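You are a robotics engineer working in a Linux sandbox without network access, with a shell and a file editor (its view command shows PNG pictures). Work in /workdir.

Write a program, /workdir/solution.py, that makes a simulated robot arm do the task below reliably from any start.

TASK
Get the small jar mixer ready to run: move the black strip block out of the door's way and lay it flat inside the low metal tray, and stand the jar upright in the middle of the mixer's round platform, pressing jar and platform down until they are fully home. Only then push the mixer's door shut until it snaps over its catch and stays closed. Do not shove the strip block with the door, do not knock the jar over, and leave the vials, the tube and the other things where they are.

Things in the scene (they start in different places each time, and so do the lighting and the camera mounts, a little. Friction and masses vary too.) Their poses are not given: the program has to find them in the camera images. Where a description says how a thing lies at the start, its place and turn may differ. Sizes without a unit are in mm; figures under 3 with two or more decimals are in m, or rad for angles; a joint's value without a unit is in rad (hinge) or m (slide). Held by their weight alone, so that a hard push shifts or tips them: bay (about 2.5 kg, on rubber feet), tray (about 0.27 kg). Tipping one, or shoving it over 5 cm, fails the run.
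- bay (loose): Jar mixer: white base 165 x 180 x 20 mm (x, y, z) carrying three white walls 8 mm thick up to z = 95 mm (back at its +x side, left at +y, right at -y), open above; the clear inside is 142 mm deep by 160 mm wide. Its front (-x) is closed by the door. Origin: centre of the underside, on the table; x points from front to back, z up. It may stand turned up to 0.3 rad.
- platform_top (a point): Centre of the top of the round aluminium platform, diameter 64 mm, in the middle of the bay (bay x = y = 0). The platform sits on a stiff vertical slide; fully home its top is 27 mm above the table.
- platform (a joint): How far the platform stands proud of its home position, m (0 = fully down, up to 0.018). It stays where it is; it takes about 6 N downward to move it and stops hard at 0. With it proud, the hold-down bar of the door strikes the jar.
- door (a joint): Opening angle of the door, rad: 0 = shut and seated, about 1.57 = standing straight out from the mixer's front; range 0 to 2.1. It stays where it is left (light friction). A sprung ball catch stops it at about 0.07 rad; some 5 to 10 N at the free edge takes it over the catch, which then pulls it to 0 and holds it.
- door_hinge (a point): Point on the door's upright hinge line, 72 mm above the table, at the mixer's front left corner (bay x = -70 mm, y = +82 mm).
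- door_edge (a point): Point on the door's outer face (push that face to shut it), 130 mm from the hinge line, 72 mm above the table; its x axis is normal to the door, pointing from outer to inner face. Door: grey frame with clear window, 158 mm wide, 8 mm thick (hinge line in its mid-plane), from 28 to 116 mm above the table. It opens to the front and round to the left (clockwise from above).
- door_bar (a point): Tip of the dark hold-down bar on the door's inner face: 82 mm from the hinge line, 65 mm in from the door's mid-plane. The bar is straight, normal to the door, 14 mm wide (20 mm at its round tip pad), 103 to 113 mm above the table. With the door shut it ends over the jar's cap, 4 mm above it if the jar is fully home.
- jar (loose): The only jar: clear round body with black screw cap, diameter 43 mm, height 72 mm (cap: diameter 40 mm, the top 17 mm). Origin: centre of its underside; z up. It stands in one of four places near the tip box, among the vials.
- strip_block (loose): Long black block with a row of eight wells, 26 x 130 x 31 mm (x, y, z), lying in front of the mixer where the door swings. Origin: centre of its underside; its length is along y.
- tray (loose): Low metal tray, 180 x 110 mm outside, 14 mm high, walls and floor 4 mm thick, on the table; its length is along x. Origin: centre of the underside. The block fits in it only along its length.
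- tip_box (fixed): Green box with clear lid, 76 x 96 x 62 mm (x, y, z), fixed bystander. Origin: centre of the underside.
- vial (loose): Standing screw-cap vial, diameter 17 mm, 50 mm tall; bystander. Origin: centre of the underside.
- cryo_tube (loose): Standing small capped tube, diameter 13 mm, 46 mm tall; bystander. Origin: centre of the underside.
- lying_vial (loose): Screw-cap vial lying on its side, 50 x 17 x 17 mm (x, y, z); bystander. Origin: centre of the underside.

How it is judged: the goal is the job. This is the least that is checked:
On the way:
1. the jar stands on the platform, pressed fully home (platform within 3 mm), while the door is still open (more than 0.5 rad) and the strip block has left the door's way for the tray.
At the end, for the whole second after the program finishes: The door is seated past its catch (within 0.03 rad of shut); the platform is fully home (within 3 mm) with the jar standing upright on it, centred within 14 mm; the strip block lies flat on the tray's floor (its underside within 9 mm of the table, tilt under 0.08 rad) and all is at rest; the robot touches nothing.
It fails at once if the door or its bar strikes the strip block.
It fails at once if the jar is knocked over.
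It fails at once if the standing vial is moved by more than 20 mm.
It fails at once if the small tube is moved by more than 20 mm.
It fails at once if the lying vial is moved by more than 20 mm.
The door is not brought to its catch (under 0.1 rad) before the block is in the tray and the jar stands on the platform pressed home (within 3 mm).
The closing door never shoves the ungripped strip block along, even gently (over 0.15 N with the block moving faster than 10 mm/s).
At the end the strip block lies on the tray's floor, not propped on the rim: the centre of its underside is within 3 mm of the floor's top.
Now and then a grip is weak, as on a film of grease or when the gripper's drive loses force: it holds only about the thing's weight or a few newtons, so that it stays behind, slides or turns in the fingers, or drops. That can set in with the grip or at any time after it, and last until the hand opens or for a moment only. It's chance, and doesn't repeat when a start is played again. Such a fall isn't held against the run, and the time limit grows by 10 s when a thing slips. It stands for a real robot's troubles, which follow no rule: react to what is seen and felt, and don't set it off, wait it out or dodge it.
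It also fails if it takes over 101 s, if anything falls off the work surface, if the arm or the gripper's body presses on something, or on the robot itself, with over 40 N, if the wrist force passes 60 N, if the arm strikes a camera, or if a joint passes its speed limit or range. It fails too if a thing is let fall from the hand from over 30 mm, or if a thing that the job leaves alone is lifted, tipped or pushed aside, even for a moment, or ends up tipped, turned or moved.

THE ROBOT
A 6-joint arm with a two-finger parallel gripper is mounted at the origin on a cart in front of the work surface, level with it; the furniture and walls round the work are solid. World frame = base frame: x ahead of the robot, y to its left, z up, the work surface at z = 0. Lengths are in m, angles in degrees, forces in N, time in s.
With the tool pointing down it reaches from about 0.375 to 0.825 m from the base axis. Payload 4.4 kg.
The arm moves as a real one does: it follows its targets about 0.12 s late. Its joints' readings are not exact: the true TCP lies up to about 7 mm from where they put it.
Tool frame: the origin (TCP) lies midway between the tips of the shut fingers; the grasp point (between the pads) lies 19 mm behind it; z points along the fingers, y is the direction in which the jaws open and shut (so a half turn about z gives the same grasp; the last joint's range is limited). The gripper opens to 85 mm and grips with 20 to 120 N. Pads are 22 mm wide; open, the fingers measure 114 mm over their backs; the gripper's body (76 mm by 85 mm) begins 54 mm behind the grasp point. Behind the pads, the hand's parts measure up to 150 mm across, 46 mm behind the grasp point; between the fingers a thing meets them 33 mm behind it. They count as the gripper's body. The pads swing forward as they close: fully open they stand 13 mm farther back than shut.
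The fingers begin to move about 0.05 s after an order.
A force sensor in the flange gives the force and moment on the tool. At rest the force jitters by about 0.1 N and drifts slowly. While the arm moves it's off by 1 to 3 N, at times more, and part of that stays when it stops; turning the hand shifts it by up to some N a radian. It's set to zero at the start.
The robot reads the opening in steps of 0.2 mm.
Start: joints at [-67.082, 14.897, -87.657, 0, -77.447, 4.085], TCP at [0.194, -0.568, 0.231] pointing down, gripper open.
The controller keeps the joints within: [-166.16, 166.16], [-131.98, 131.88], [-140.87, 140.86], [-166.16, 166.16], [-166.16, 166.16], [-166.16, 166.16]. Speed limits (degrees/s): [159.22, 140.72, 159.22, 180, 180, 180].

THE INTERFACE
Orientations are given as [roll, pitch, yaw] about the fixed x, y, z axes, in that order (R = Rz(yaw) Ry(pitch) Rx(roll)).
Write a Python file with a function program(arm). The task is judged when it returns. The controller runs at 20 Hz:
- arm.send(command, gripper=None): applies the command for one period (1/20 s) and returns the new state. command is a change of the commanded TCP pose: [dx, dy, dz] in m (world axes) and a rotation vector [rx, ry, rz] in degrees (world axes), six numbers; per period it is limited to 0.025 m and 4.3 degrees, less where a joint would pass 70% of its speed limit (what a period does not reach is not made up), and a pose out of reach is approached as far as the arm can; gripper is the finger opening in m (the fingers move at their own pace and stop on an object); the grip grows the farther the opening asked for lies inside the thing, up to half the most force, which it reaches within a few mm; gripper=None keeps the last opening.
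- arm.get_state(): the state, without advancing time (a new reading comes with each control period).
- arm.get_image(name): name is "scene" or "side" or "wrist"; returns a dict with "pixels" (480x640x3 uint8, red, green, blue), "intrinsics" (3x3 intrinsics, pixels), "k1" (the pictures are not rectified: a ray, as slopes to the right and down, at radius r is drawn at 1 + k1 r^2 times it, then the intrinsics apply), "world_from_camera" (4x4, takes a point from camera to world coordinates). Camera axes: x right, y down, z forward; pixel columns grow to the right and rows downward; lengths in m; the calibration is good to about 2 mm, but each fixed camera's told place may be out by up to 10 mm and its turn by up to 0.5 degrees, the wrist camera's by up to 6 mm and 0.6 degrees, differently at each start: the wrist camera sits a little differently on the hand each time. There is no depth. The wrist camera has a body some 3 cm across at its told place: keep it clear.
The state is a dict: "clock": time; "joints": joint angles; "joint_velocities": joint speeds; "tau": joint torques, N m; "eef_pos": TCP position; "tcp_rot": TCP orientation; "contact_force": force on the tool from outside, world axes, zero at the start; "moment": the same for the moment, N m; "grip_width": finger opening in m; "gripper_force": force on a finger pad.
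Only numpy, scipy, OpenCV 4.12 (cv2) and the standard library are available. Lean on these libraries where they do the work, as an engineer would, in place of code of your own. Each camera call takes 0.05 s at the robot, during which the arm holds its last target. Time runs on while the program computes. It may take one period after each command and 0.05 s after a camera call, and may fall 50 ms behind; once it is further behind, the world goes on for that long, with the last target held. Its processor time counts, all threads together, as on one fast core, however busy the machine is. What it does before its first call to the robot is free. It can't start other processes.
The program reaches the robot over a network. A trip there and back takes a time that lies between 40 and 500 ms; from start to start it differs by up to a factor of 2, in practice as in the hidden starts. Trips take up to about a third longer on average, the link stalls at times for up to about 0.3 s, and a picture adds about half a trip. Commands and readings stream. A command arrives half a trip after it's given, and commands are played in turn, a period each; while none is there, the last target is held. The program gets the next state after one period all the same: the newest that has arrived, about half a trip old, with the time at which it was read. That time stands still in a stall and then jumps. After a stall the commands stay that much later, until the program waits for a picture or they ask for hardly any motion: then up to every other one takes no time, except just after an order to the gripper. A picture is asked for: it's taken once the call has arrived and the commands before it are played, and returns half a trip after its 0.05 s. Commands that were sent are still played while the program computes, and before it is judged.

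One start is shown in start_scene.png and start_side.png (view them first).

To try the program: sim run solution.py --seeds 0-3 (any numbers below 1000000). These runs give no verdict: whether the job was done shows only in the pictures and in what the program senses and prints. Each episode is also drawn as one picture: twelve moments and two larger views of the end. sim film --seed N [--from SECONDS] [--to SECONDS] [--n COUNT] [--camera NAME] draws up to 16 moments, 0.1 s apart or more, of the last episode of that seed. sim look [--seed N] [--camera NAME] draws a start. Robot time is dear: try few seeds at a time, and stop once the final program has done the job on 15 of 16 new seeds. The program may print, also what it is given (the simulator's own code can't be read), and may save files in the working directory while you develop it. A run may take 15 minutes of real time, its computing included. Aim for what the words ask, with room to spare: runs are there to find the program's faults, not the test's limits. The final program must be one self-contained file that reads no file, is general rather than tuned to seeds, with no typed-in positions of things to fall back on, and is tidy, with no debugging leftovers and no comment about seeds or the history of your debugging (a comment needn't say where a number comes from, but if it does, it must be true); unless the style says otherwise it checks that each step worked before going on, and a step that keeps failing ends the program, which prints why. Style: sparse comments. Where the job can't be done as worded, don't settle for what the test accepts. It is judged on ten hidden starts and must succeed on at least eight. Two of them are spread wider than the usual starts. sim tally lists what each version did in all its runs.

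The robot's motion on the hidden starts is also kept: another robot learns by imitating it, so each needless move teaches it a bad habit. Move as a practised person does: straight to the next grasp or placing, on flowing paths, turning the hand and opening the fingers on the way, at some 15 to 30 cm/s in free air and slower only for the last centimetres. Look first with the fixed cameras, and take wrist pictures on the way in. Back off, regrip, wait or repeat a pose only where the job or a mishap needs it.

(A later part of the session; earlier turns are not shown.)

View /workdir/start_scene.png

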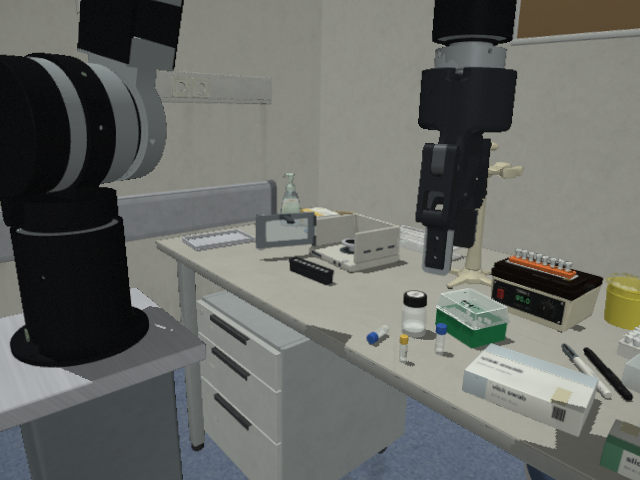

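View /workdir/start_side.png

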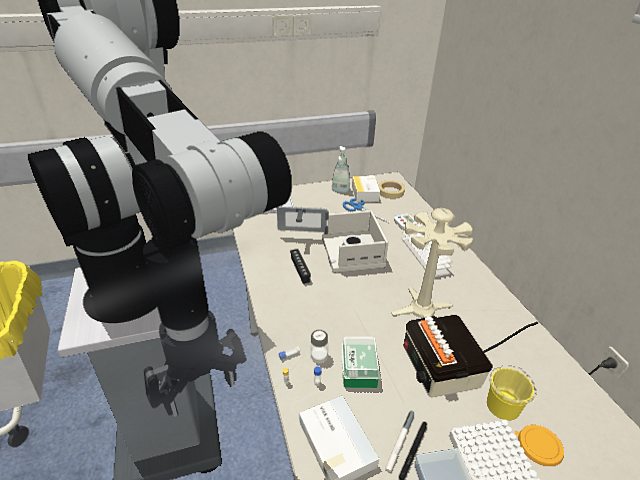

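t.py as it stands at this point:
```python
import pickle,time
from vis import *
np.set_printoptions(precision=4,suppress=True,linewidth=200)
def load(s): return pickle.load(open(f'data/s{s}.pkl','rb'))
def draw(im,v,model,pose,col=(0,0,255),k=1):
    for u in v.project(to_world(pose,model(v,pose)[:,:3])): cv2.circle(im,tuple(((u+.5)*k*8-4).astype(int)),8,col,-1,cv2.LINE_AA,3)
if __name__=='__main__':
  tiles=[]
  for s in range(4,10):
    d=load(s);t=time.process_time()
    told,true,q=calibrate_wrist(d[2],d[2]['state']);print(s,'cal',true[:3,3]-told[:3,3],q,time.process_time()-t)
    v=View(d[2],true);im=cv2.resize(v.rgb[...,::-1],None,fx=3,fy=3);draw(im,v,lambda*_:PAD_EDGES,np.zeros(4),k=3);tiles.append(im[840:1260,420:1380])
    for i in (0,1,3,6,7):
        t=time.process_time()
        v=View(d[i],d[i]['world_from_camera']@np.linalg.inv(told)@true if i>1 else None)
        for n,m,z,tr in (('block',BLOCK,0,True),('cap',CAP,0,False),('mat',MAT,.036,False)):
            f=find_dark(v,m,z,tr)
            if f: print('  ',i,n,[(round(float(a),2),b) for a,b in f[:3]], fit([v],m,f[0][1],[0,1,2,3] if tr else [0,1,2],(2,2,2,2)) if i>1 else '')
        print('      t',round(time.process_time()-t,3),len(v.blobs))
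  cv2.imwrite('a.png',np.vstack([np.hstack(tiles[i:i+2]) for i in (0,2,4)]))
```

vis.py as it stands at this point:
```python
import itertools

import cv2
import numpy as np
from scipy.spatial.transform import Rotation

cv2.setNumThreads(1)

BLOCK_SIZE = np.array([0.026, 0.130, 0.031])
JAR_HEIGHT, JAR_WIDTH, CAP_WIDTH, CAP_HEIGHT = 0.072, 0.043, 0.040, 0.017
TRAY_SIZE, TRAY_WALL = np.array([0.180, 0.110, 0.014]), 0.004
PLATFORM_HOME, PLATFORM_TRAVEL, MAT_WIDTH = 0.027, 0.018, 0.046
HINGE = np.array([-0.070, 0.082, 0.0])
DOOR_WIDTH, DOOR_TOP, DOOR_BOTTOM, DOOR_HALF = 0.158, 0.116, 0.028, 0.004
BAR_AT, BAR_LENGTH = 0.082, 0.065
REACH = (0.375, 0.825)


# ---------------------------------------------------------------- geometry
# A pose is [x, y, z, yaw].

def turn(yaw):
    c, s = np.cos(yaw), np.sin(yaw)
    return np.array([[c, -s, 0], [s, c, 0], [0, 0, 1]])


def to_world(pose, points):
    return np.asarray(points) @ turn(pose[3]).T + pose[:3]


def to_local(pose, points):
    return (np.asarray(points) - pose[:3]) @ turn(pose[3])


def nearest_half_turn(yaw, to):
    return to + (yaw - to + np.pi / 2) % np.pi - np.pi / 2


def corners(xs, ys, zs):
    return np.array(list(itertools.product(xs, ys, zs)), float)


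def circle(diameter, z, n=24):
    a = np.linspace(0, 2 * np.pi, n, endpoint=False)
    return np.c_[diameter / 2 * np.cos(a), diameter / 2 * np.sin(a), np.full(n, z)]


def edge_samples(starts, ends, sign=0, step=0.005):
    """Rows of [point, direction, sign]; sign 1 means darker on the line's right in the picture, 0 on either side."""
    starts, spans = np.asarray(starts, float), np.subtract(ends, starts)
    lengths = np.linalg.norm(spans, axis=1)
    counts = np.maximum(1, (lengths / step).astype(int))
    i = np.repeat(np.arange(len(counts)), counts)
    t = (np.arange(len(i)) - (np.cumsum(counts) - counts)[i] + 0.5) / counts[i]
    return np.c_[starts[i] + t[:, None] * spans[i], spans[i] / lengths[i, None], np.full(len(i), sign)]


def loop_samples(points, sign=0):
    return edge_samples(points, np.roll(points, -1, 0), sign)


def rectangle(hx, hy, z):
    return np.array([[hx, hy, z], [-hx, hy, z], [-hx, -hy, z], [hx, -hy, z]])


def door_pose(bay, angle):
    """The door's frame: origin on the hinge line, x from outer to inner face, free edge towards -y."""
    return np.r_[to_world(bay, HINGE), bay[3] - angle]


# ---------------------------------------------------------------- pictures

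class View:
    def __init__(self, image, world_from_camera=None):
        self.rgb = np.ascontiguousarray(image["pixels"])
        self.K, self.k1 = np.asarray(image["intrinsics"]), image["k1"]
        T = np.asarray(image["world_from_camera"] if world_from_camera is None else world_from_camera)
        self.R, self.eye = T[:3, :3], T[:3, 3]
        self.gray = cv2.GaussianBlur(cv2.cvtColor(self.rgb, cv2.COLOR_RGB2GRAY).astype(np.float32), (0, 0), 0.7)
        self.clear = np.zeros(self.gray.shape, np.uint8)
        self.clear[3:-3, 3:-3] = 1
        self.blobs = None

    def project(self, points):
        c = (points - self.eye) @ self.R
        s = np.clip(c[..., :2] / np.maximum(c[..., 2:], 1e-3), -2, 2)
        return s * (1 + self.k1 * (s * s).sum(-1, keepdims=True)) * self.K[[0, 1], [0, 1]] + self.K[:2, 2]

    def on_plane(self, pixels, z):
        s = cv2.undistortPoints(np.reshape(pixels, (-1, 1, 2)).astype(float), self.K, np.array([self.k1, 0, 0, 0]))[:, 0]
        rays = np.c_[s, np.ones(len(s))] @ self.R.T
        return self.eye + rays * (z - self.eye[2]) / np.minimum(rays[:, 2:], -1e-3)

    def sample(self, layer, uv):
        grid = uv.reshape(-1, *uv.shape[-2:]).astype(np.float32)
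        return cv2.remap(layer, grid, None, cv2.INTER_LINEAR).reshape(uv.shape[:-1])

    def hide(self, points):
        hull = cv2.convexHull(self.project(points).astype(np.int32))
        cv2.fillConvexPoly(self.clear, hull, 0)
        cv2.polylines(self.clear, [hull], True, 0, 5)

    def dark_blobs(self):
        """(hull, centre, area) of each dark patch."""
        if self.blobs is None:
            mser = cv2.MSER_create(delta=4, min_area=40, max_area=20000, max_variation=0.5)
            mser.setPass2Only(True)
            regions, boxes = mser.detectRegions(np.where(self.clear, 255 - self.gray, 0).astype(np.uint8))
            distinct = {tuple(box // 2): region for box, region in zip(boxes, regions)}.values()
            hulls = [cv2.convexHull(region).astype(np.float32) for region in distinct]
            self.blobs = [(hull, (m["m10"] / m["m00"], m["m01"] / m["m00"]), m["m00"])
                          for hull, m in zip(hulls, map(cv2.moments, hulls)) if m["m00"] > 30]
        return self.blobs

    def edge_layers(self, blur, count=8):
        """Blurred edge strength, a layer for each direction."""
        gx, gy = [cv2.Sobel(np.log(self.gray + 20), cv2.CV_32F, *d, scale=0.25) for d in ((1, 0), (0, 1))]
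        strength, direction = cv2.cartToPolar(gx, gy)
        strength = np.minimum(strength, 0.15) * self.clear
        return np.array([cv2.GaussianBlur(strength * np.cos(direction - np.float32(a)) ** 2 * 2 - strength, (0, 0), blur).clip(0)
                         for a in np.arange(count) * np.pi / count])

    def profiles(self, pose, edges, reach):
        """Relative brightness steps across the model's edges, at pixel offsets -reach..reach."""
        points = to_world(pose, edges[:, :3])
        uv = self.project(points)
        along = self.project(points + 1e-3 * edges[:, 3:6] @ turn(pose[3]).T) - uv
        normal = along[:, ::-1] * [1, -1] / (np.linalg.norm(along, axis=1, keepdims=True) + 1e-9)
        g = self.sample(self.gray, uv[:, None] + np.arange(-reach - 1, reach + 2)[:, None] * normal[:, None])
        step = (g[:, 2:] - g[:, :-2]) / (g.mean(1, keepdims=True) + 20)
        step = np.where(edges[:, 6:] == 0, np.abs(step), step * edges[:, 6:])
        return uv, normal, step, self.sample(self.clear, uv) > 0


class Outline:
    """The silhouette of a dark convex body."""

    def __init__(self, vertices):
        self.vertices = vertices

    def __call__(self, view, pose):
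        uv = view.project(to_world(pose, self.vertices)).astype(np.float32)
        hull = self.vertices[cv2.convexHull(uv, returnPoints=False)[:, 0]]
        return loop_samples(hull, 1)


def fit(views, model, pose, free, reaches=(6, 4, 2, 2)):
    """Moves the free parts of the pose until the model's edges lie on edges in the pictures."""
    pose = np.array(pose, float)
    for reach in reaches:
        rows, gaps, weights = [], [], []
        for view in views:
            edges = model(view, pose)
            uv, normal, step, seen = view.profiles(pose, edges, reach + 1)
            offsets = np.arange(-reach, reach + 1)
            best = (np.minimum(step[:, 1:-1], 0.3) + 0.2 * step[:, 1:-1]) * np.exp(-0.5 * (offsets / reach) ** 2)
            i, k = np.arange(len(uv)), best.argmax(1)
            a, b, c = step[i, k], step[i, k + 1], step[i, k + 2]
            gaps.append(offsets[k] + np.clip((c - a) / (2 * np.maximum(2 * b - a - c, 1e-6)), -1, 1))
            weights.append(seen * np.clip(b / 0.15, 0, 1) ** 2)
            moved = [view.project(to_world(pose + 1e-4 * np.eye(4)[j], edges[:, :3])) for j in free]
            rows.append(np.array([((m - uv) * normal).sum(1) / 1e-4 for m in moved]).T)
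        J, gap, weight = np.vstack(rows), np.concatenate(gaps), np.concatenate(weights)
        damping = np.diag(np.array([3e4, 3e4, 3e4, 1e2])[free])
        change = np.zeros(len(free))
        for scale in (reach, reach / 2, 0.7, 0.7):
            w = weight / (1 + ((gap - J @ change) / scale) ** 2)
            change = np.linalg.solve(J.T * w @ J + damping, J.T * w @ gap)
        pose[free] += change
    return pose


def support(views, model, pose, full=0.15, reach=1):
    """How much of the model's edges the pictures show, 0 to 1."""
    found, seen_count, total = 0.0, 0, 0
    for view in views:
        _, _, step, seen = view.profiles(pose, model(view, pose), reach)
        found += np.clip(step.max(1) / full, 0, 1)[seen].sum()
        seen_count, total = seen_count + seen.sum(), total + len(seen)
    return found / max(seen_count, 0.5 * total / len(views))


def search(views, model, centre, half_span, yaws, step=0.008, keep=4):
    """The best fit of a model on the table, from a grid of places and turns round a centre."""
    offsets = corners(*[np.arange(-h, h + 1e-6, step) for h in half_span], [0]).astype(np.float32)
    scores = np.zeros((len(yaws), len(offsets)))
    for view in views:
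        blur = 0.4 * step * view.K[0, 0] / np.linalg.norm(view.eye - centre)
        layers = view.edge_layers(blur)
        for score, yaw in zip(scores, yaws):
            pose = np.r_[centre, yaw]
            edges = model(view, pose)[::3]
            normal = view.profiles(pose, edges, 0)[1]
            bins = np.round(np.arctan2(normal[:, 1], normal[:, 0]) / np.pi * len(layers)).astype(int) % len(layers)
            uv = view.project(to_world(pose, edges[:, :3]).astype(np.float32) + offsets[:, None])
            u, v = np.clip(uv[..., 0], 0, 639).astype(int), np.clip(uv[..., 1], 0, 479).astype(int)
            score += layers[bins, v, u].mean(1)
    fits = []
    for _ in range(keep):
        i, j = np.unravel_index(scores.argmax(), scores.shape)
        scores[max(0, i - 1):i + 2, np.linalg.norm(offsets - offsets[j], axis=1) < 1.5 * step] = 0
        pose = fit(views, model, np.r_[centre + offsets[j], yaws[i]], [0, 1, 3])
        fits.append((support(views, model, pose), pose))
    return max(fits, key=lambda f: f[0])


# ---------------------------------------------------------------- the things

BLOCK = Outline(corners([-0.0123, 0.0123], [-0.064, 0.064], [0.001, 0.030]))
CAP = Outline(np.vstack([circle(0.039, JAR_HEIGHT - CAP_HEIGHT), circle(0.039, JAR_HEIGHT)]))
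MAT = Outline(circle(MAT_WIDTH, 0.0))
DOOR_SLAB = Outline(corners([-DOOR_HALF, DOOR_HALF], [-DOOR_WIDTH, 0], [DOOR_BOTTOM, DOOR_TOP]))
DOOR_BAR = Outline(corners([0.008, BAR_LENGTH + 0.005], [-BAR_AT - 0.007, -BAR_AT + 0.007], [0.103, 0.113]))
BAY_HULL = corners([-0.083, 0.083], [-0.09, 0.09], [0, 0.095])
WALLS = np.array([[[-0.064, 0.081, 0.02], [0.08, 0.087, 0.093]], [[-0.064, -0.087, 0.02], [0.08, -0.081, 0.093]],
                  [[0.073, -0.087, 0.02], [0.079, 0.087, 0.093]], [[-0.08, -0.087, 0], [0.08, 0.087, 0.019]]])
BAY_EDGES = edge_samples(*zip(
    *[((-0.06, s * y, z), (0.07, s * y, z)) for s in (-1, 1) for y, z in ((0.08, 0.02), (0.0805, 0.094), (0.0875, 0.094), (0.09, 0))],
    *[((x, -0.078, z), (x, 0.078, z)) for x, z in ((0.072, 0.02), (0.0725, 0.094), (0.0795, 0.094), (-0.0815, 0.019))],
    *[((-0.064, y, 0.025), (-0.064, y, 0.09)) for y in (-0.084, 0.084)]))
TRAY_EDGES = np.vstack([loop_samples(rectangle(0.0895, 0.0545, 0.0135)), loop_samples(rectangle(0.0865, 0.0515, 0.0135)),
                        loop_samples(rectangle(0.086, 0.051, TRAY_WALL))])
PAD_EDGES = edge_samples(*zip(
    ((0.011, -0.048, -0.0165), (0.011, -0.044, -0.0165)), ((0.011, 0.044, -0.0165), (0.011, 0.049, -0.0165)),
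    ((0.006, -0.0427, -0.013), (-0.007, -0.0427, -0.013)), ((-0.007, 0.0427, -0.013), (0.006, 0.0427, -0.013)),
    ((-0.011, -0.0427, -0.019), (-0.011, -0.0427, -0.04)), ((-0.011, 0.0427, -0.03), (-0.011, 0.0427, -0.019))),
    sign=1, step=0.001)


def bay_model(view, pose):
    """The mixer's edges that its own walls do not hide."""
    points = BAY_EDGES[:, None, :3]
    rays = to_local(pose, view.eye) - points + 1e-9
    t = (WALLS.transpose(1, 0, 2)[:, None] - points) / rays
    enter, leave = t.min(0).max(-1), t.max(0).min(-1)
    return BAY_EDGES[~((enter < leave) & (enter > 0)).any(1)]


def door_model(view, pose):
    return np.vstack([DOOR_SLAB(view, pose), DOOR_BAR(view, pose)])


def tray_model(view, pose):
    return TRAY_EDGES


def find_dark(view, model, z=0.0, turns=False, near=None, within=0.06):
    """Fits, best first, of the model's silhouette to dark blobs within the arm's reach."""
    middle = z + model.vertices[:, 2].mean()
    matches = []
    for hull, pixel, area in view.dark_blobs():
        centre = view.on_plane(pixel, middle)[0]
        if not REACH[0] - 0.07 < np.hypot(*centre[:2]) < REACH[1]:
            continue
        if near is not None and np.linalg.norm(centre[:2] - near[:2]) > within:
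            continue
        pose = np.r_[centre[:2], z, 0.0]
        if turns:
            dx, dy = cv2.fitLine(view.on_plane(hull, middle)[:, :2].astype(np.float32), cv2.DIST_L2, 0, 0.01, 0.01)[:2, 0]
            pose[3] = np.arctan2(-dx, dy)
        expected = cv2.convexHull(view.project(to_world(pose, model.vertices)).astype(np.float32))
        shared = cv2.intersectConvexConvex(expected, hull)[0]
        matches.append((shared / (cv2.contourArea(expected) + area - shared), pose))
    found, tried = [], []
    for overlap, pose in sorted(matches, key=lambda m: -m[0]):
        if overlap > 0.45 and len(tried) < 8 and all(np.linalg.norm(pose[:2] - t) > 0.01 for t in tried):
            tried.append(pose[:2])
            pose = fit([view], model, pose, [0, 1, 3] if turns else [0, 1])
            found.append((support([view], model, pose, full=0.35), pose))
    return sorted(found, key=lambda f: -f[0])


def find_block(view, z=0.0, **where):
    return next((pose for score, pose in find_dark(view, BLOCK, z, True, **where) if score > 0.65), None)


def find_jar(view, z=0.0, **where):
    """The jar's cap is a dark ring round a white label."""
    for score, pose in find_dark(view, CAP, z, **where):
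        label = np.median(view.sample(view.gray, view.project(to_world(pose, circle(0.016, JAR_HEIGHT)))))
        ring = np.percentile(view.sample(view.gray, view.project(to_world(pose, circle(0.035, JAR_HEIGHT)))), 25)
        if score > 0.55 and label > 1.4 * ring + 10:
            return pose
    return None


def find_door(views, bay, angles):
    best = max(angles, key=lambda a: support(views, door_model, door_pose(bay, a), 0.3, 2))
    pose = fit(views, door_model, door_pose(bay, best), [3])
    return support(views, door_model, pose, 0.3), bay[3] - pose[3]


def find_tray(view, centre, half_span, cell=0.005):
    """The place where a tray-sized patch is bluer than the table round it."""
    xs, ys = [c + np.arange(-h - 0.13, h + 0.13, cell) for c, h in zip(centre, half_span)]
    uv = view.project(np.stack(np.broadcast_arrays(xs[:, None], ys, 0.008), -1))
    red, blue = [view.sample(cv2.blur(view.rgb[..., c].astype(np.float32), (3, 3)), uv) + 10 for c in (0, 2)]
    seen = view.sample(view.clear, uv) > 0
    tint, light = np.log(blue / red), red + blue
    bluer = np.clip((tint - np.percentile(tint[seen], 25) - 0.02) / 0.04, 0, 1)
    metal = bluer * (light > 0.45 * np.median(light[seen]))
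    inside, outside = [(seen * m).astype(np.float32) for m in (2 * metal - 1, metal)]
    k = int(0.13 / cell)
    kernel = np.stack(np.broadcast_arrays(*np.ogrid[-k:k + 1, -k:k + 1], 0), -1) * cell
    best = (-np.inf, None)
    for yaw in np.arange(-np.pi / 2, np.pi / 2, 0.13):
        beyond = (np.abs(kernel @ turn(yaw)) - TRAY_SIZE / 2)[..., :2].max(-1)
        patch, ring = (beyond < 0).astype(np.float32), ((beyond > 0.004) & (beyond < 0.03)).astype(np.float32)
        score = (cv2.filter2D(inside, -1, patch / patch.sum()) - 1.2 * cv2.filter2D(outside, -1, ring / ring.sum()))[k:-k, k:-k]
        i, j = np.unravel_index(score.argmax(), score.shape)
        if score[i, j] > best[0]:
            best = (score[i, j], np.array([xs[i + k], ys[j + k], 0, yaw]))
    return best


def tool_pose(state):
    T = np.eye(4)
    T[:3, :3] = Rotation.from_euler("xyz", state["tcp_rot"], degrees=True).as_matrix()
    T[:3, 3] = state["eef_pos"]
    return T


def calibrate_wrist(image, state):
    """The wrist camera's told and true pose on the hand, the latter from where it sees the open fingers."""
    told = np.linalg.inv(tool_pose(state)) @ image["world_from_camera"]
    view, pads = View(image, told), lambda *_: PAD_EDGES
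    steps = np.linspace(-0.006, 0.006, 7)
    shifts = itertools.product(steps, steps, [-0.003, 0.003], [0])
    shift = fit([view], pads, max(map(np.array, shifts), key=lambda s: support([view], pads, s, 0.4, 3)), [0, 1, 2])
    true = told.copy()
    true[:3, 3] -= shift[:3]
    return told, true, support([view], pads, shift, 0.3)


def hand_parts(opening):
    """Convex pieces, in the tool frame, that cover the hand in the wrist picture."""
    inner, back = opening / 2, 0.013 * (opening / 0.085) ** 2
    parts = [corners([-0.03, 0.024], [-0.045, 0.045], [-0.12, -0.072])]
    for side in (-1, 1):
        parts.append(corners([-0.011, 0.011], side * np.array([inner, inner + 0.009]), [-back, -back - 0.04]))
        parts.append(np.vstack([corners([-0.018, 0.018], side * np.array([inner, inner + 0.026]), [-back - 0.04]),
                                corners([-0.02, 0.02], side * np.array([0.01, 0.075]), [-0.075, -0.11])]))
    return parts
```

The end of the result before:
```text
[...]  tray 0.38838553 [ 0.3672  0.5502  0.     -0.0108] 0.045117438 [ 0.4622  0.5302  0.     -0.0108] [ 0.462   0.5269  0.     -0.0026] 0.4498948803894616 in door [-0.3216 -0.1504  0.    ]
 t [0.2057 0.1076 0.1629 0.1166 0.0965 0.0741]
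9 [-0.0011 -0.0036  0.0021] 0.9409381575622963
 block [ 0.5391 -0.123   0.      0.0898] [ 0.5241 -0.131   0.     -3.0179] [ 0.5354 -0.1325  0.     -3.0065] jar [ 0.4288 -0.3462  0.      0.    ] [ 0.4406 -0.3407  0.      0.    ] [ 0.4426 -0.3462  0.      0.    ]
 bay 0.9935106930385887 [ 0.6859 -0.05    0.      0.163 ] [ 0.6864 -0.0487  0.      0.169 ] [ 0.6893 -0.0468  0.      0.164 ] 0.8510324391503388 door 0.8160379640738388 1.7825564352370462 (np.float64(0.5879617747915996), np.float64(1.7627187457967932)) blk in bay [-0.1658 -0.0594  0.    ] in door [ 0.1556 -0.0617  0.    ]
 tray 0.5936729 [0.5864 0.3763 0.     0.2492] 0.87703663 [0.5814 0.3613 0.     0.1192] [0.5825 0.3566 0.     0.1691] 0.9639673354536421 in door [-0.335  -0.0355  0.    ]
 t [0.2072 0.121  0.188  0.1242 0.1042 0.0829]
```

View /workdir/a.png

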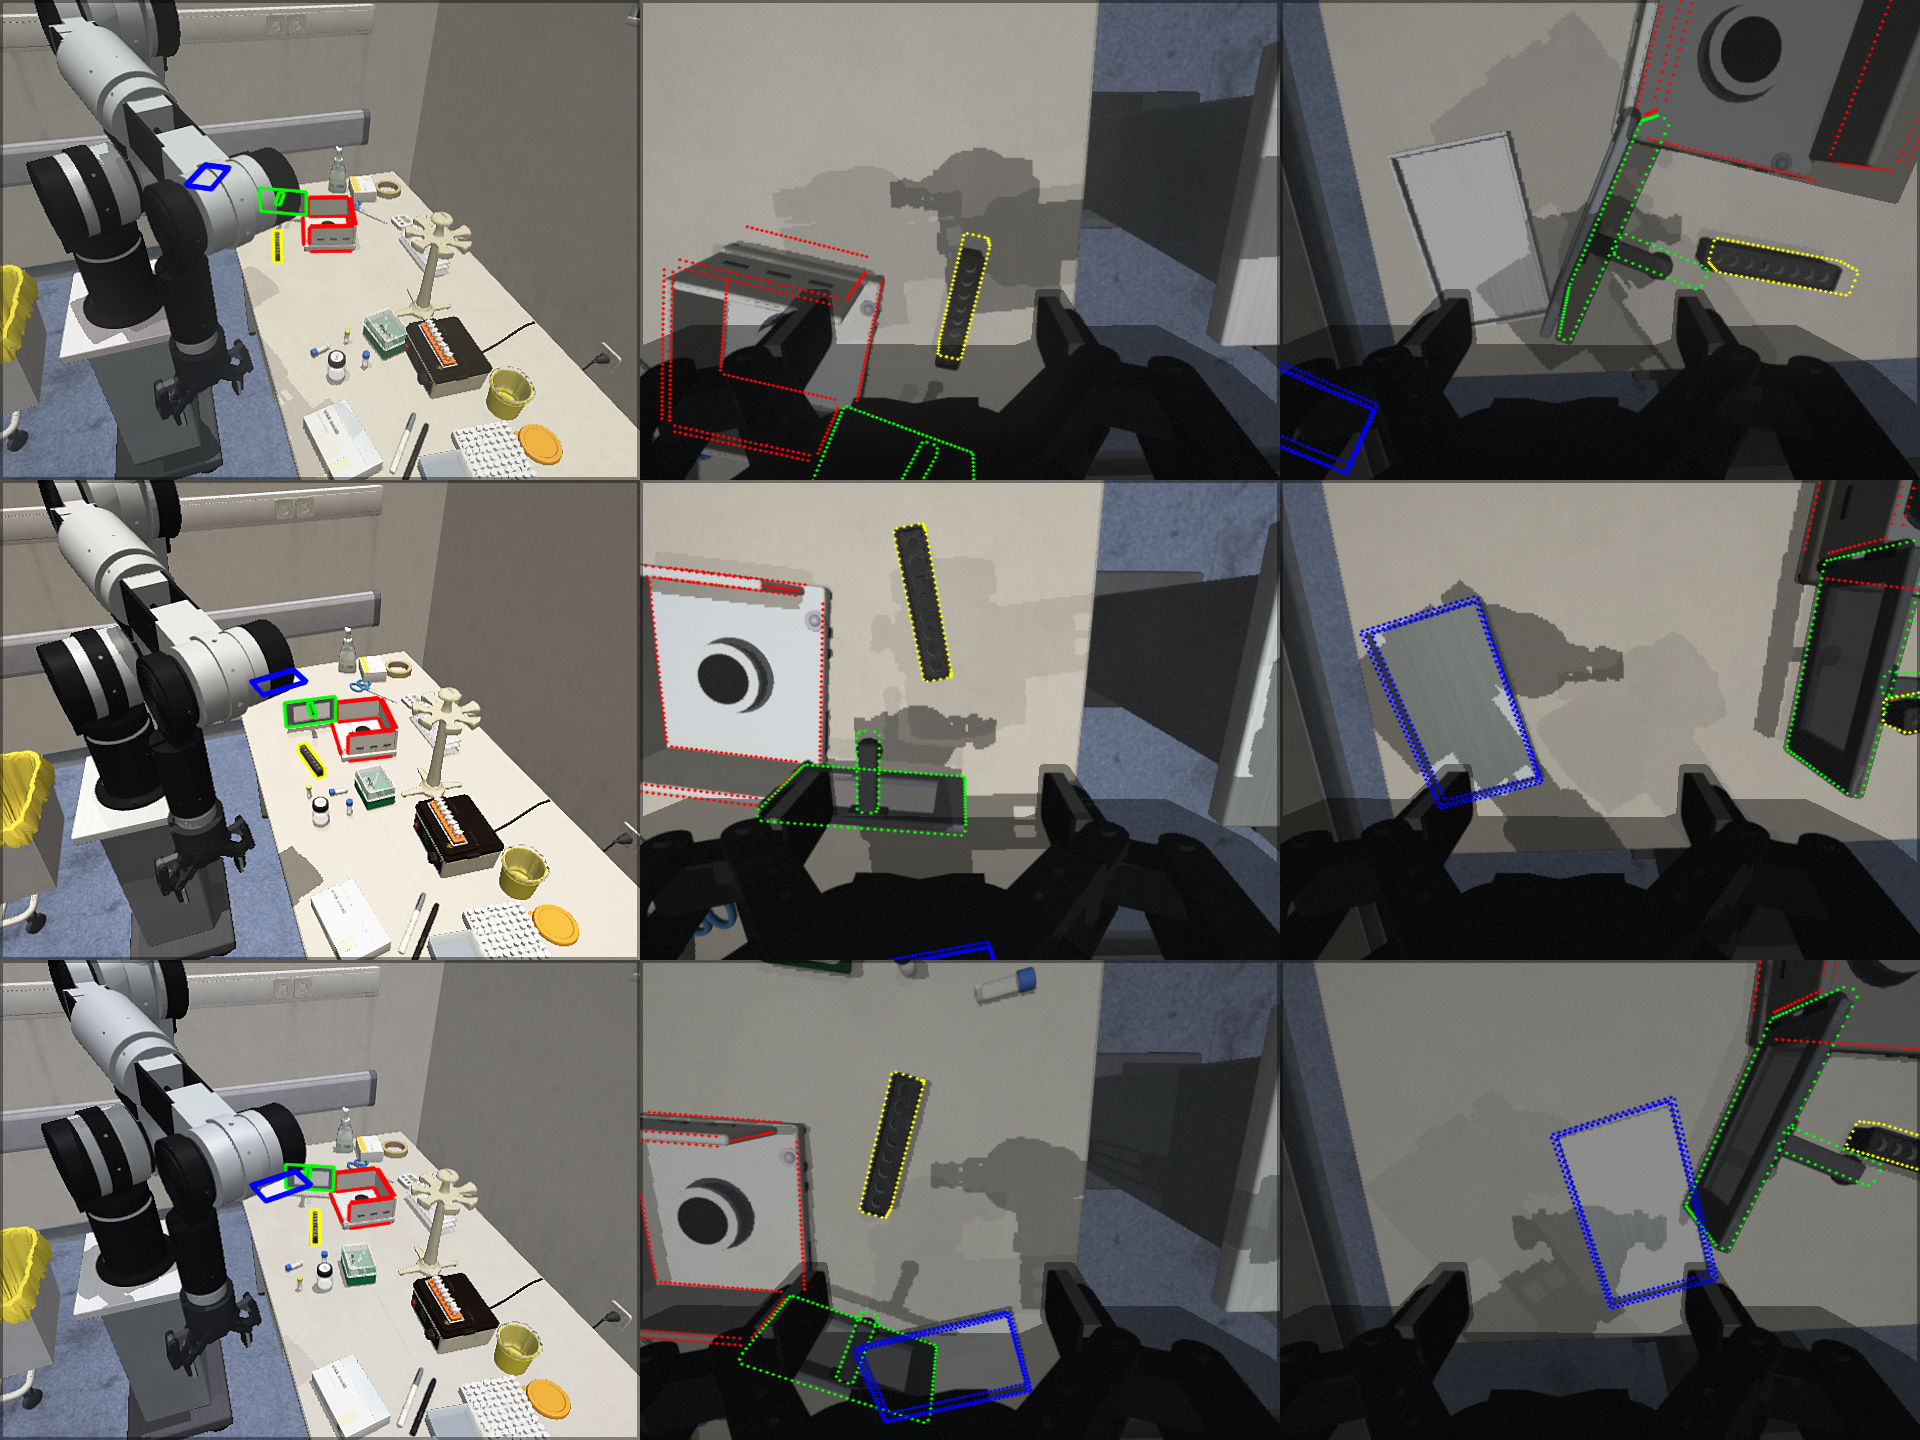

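```bash
cd /workdir; python3 - <<'E'
s=open('vis.py').read()
s=s.replace('''    parts = [corners([-0.03, 0.024], [-0.045, 0.045], [-0.12, -0.072])]''','''    parts = [corners([-0.03, 0.014], [-0.045, 0.045], [-0.11, -0.076])]''')
s=s.replace('''        parts.append(np.vstack([corners([-0.018, 0.018], side * np.array([inner, inner + 0.026]), [-back - 0.04]),
                                corners([-0.02, 0.02], side * np.array([0.01, 0.075]), [-0.075, -0.11])]))''',
'''        parts.append(np.vstack([corners([-0.016, 0.016], side * np.array([inner + 0.004, inner + 0.026]), [-back - 0.034]),
                                corners([-0.018, 0.018], side * np.array([0.018, 0.075]), [-0.085, -0.11])]))''')
s=s.replace('''    return next((pose for score, pose in find_dark(view, BLOCK, z, True, **where) if score > 0.65), None)
''','''    for score, pose in find_dark(view, BLOCK, z, True, **where):
        if score > 0.5:
            starts = [np.r_[to_world(pose, [0, slide, 0]), pose[3]] for slide in (0, -0.01, 0.01, -0.02, 0.02)]
            fits = [fit([view], BLOCK, start, [0, 1, 3], (5, 3, 2)) for start in starts]
            scores = [support([view], BLOCK, f, full=0.35) for f in fits]
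            if max(scores) > 0.7:
                return fits[np.argmax(scores)]
    return None
''')
s=s.replace("metal = bluer * (light > 0.45 * np.median(light[seen]))","shine = np.interp(light / np.percentile(light[seen], 75), [0.3, 0.45, 0.9], [0, 0.7, 1])")
s=s.replace("for m in (2 * metal - 1, metal)]","for m in (2 * bluer * shine - 1, bluer)]")
open('vis.py','w').write(s)
E
python3 t3.py | grep -E "block|tray|bay"
python3 - <<'E'
from t import *
d=load(8);told,true,q=calibrate_wrist(d[2],d[2]['state'])
v=View(d[6],d[6]['world_from_camera']@np.linalg.inv(told)@true);j=find_jar(v)
for D in np.arange(.025,.033,.001):
    e=loop_samples(circle(D,.072));print(round(D,3),support([v],lambda*_:e,j,1.2,0))
e=loop_samples(circle(.029,.072),1);print(support([v],lambda*_:e,j));e=loop_samples(circle(.029,.072),-1);print(support([v],lambda*_:e,j))
E
```

```text
 block [ 0.4454  0.1052  0.     -0.2348] [ 0.4441  0.0941  0.     -0.2352] [ 0.4506  0.1043  0.     -0.2176] jar [ 0.4624 -0.4114  0.      0.    ] [ 0.2938 -0.7119  0.      0.    ] [ 0.4724 -0.4006  0.      0.    ]
 bay 0.9951634269841624 [ 0.6297  0.1373  0.     -0.2604] [ 0.6301  0.1379  0.     -0.2587] [ 0.6297  0.1406  0.     -0.2402] 0.8991805834064424 door 0.5096467501945041 1.7432046684821587 (np.float64(0.510356095356819), np.float64(1.7591317682236796)) blk in bay [-0.1653 -0.0779  0.    ] in door [ 0.1743 -0.066   0.    ]
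 tray 0.2756443 [0.4751 0.3829 0.     0.2492] 0.8706215 [0.4801 0.3779 0.     0.1192] [0.4799 0.3769 0.     0.1552] 0.9330997164216923 in door [-0.0856 -0.1533  0.    ]
 block [ 0.4777 -0.0801  0.      0.1506] [ 0.4782 -0.0706  0.     -2.9801] [ 0.4821 -0.075   0.     -2.9729] jar [ 0.4418 -0.2883  0.      0.    ] [ 0.294  -0.7102  0.      0.    ] [ 0.4494 -0.2902  0.      0.    ]
 bay 0.9959227347539531 [ 0.6634 -0.014   0.     -0.1367] [ 0.663  -0.0139  0.     -0.1299] [ 0.6633 -0.0133  0.     -0.1278] 0.8163499516338444 door 0.8360364183601279 1.508588366870766 (np.float64(0.6207880593823252), np.float64(1.5231716649344271)) blk in bay [-0.1718 -0.0843  0.    ] in door [ 0.1594 -0.1115  0.    ]
 tray 0.43538466 [0.483  0.3761 0.     0.1192] 0.5825639 [0.488  0.3961 0.     0.2492] [0.4877 0.394  0.     0.2377] 0.8848828208109637 in door [-0.3089 -0.1377  0.    ]
 block [ 0.5222 -0.0139  0.     -0.3149] [ 0.5195 -0.0219  0.     -0.3109] [ 0.5137 -0.0274  0.     -0.2962] jar [ 0.4754 -0.2471  0.      0.    ] [ 0.4798 -0.2424  0.      0.    ] [ 0.4712 -0.2538  0.      0.    ]
 bay 0.9998622233806937 [ 0.6864  0.035   0.     -0.0766] [ 0.6863  0.0364  0.     -0.0827] [ 0.6852  0.0365  0.     -0.0635] 0.8261239456862474 door 0.8223247748208922 1.876374122559528 (np.float64(0.5206382551251418), np.float64(1.9047153942841308)) blk in bay [-0.1671 -0.0746  0.    ] in door [ 0.1816 -0.0442  0.    ]
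 tray 0.5227382 [0.4563 0.2264 0.     0.3792] 0.5733274 [0.4663 0.2264 0.     0.2492] [0.4694 0.2266 0.     0.266 ] 0.9201289240047614 in door [-0.0368 -0.1813  0.    ]
 block [ 0.4938  0.0596  0.     -0.2151] [ 0.4929  0.0703  0.     -0.1796] [ 0.4997  0.0711  0.     -0.1743] jar [ 0.3839 -0.305   0.      0.    ] [ 0.2775 -0.7174  0.      0.    ] [ 0.393  -0.3086  0.      0.    ]
 bay 0.9974497536469623 [ 0.6842  0.1005  0.     -0.1716] [ 0.6845  0.1022  0.     -0.1794] [ 0.683   0.1002  0.     -0.1495] 0.8700406032260725 door 0.8011978326450991 1.5952077089332015 (np.float64(0.5537659185710557), np.float64(1.6358751736367312)) blk in bay [-0.1769 -0.0561  0.    ] in door [ 0.1481 -0.1027  0.    ]
 tray 0.40254673 [ 0.4995  0.3372  0.     -1.5708] 0.84703237 [ 0.5345  0.3422  0.     -0.0108] [ 0.5343  0.3394  0.     -0.0177] 0.954491512766638 in door [-0.1216 -0.1232  0.    ]
 block [0.4869 0.0136 0.     0.1402] [ 0.4818  0.0005  0.     -2.9931] [ 0.4815  0.0221  0.     -2.9844] jar [ 0.5211 -0.3977  0.      0.    ] [ 0.5303 -0.3846  0.      0.    ] [ 0.5246 -0.3814  0.      0.    ]
 bay 0.9939709564943763 [0.6356 0.1167 0.     0.1468] [0.6371 0.115  0.     0.173 ] [0.6388 0.1129 0.     0.1641] 0.6703835700444706 door 0.5956035572093024 1.9273474425510526 (np.float64(0.32506636373030073), np.float64(1.9790659085247109)) blk in bay [-0.17   -0.0639  0.    ] in door [ 0.1722 -0.0418  0.    ]
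 tray 0.3309375 [0.4571 0.325  0.     1.4192] 0.91818047 [ 0.4971  0.34    0.     -0.1408] [ 0.5016  0.3359  0.     -0.1565] 0.9247182847725021 in door [-0.14   -0.0793  0.    ]
 block [ 0.5391 -0.123   0.      0.0897] [ 0.5241 -0.131   0.     -3.0179] [ 0.5354 -0.1325  0.     -3.0064] jar [ 0.4288 -0.3462  0.      0.    ] [ 0.4406 -0.3407  0.      0.    ] [ 0.4426 -0.3462  0.      0.    ]
 bay 0.9935556829385331 [ 0.6859 -0.05    0.      0.163 ] [ 0.6864 -0.0487  0.      0.1689] [ 0.6893 -0.0468  0.      0.1641] 0.8499909446290729 door 0.8161862921984877 1.7824554097432237 (np.float64(0.6346917288593079), np.float64(1.7683506064264238)) blk in bay [-0.1658 -0.0594  0.    ] in door [ 0.1556 -0.0617  0.    ]
 tray 0.50503266 [0.5864 0.3763 0.     0.2492] 0.86053574 [0.5814 0.3613 0.     0.1192] [0.5825 0.3566 0.     0.1691] 0.9640814814920919 in door [-0.335  -0.0355  0.    ]
0.025 0.0623006544148868
0.026 0.14399365006991302
0.027 0.27571660078441107
0.028 0.4261776551397311
0.029 0.5340329267912441
0.03 0.5376206990331412
0.031 0.4371940693818033
0.032 0.30544749747302075
1.0
0.0
```

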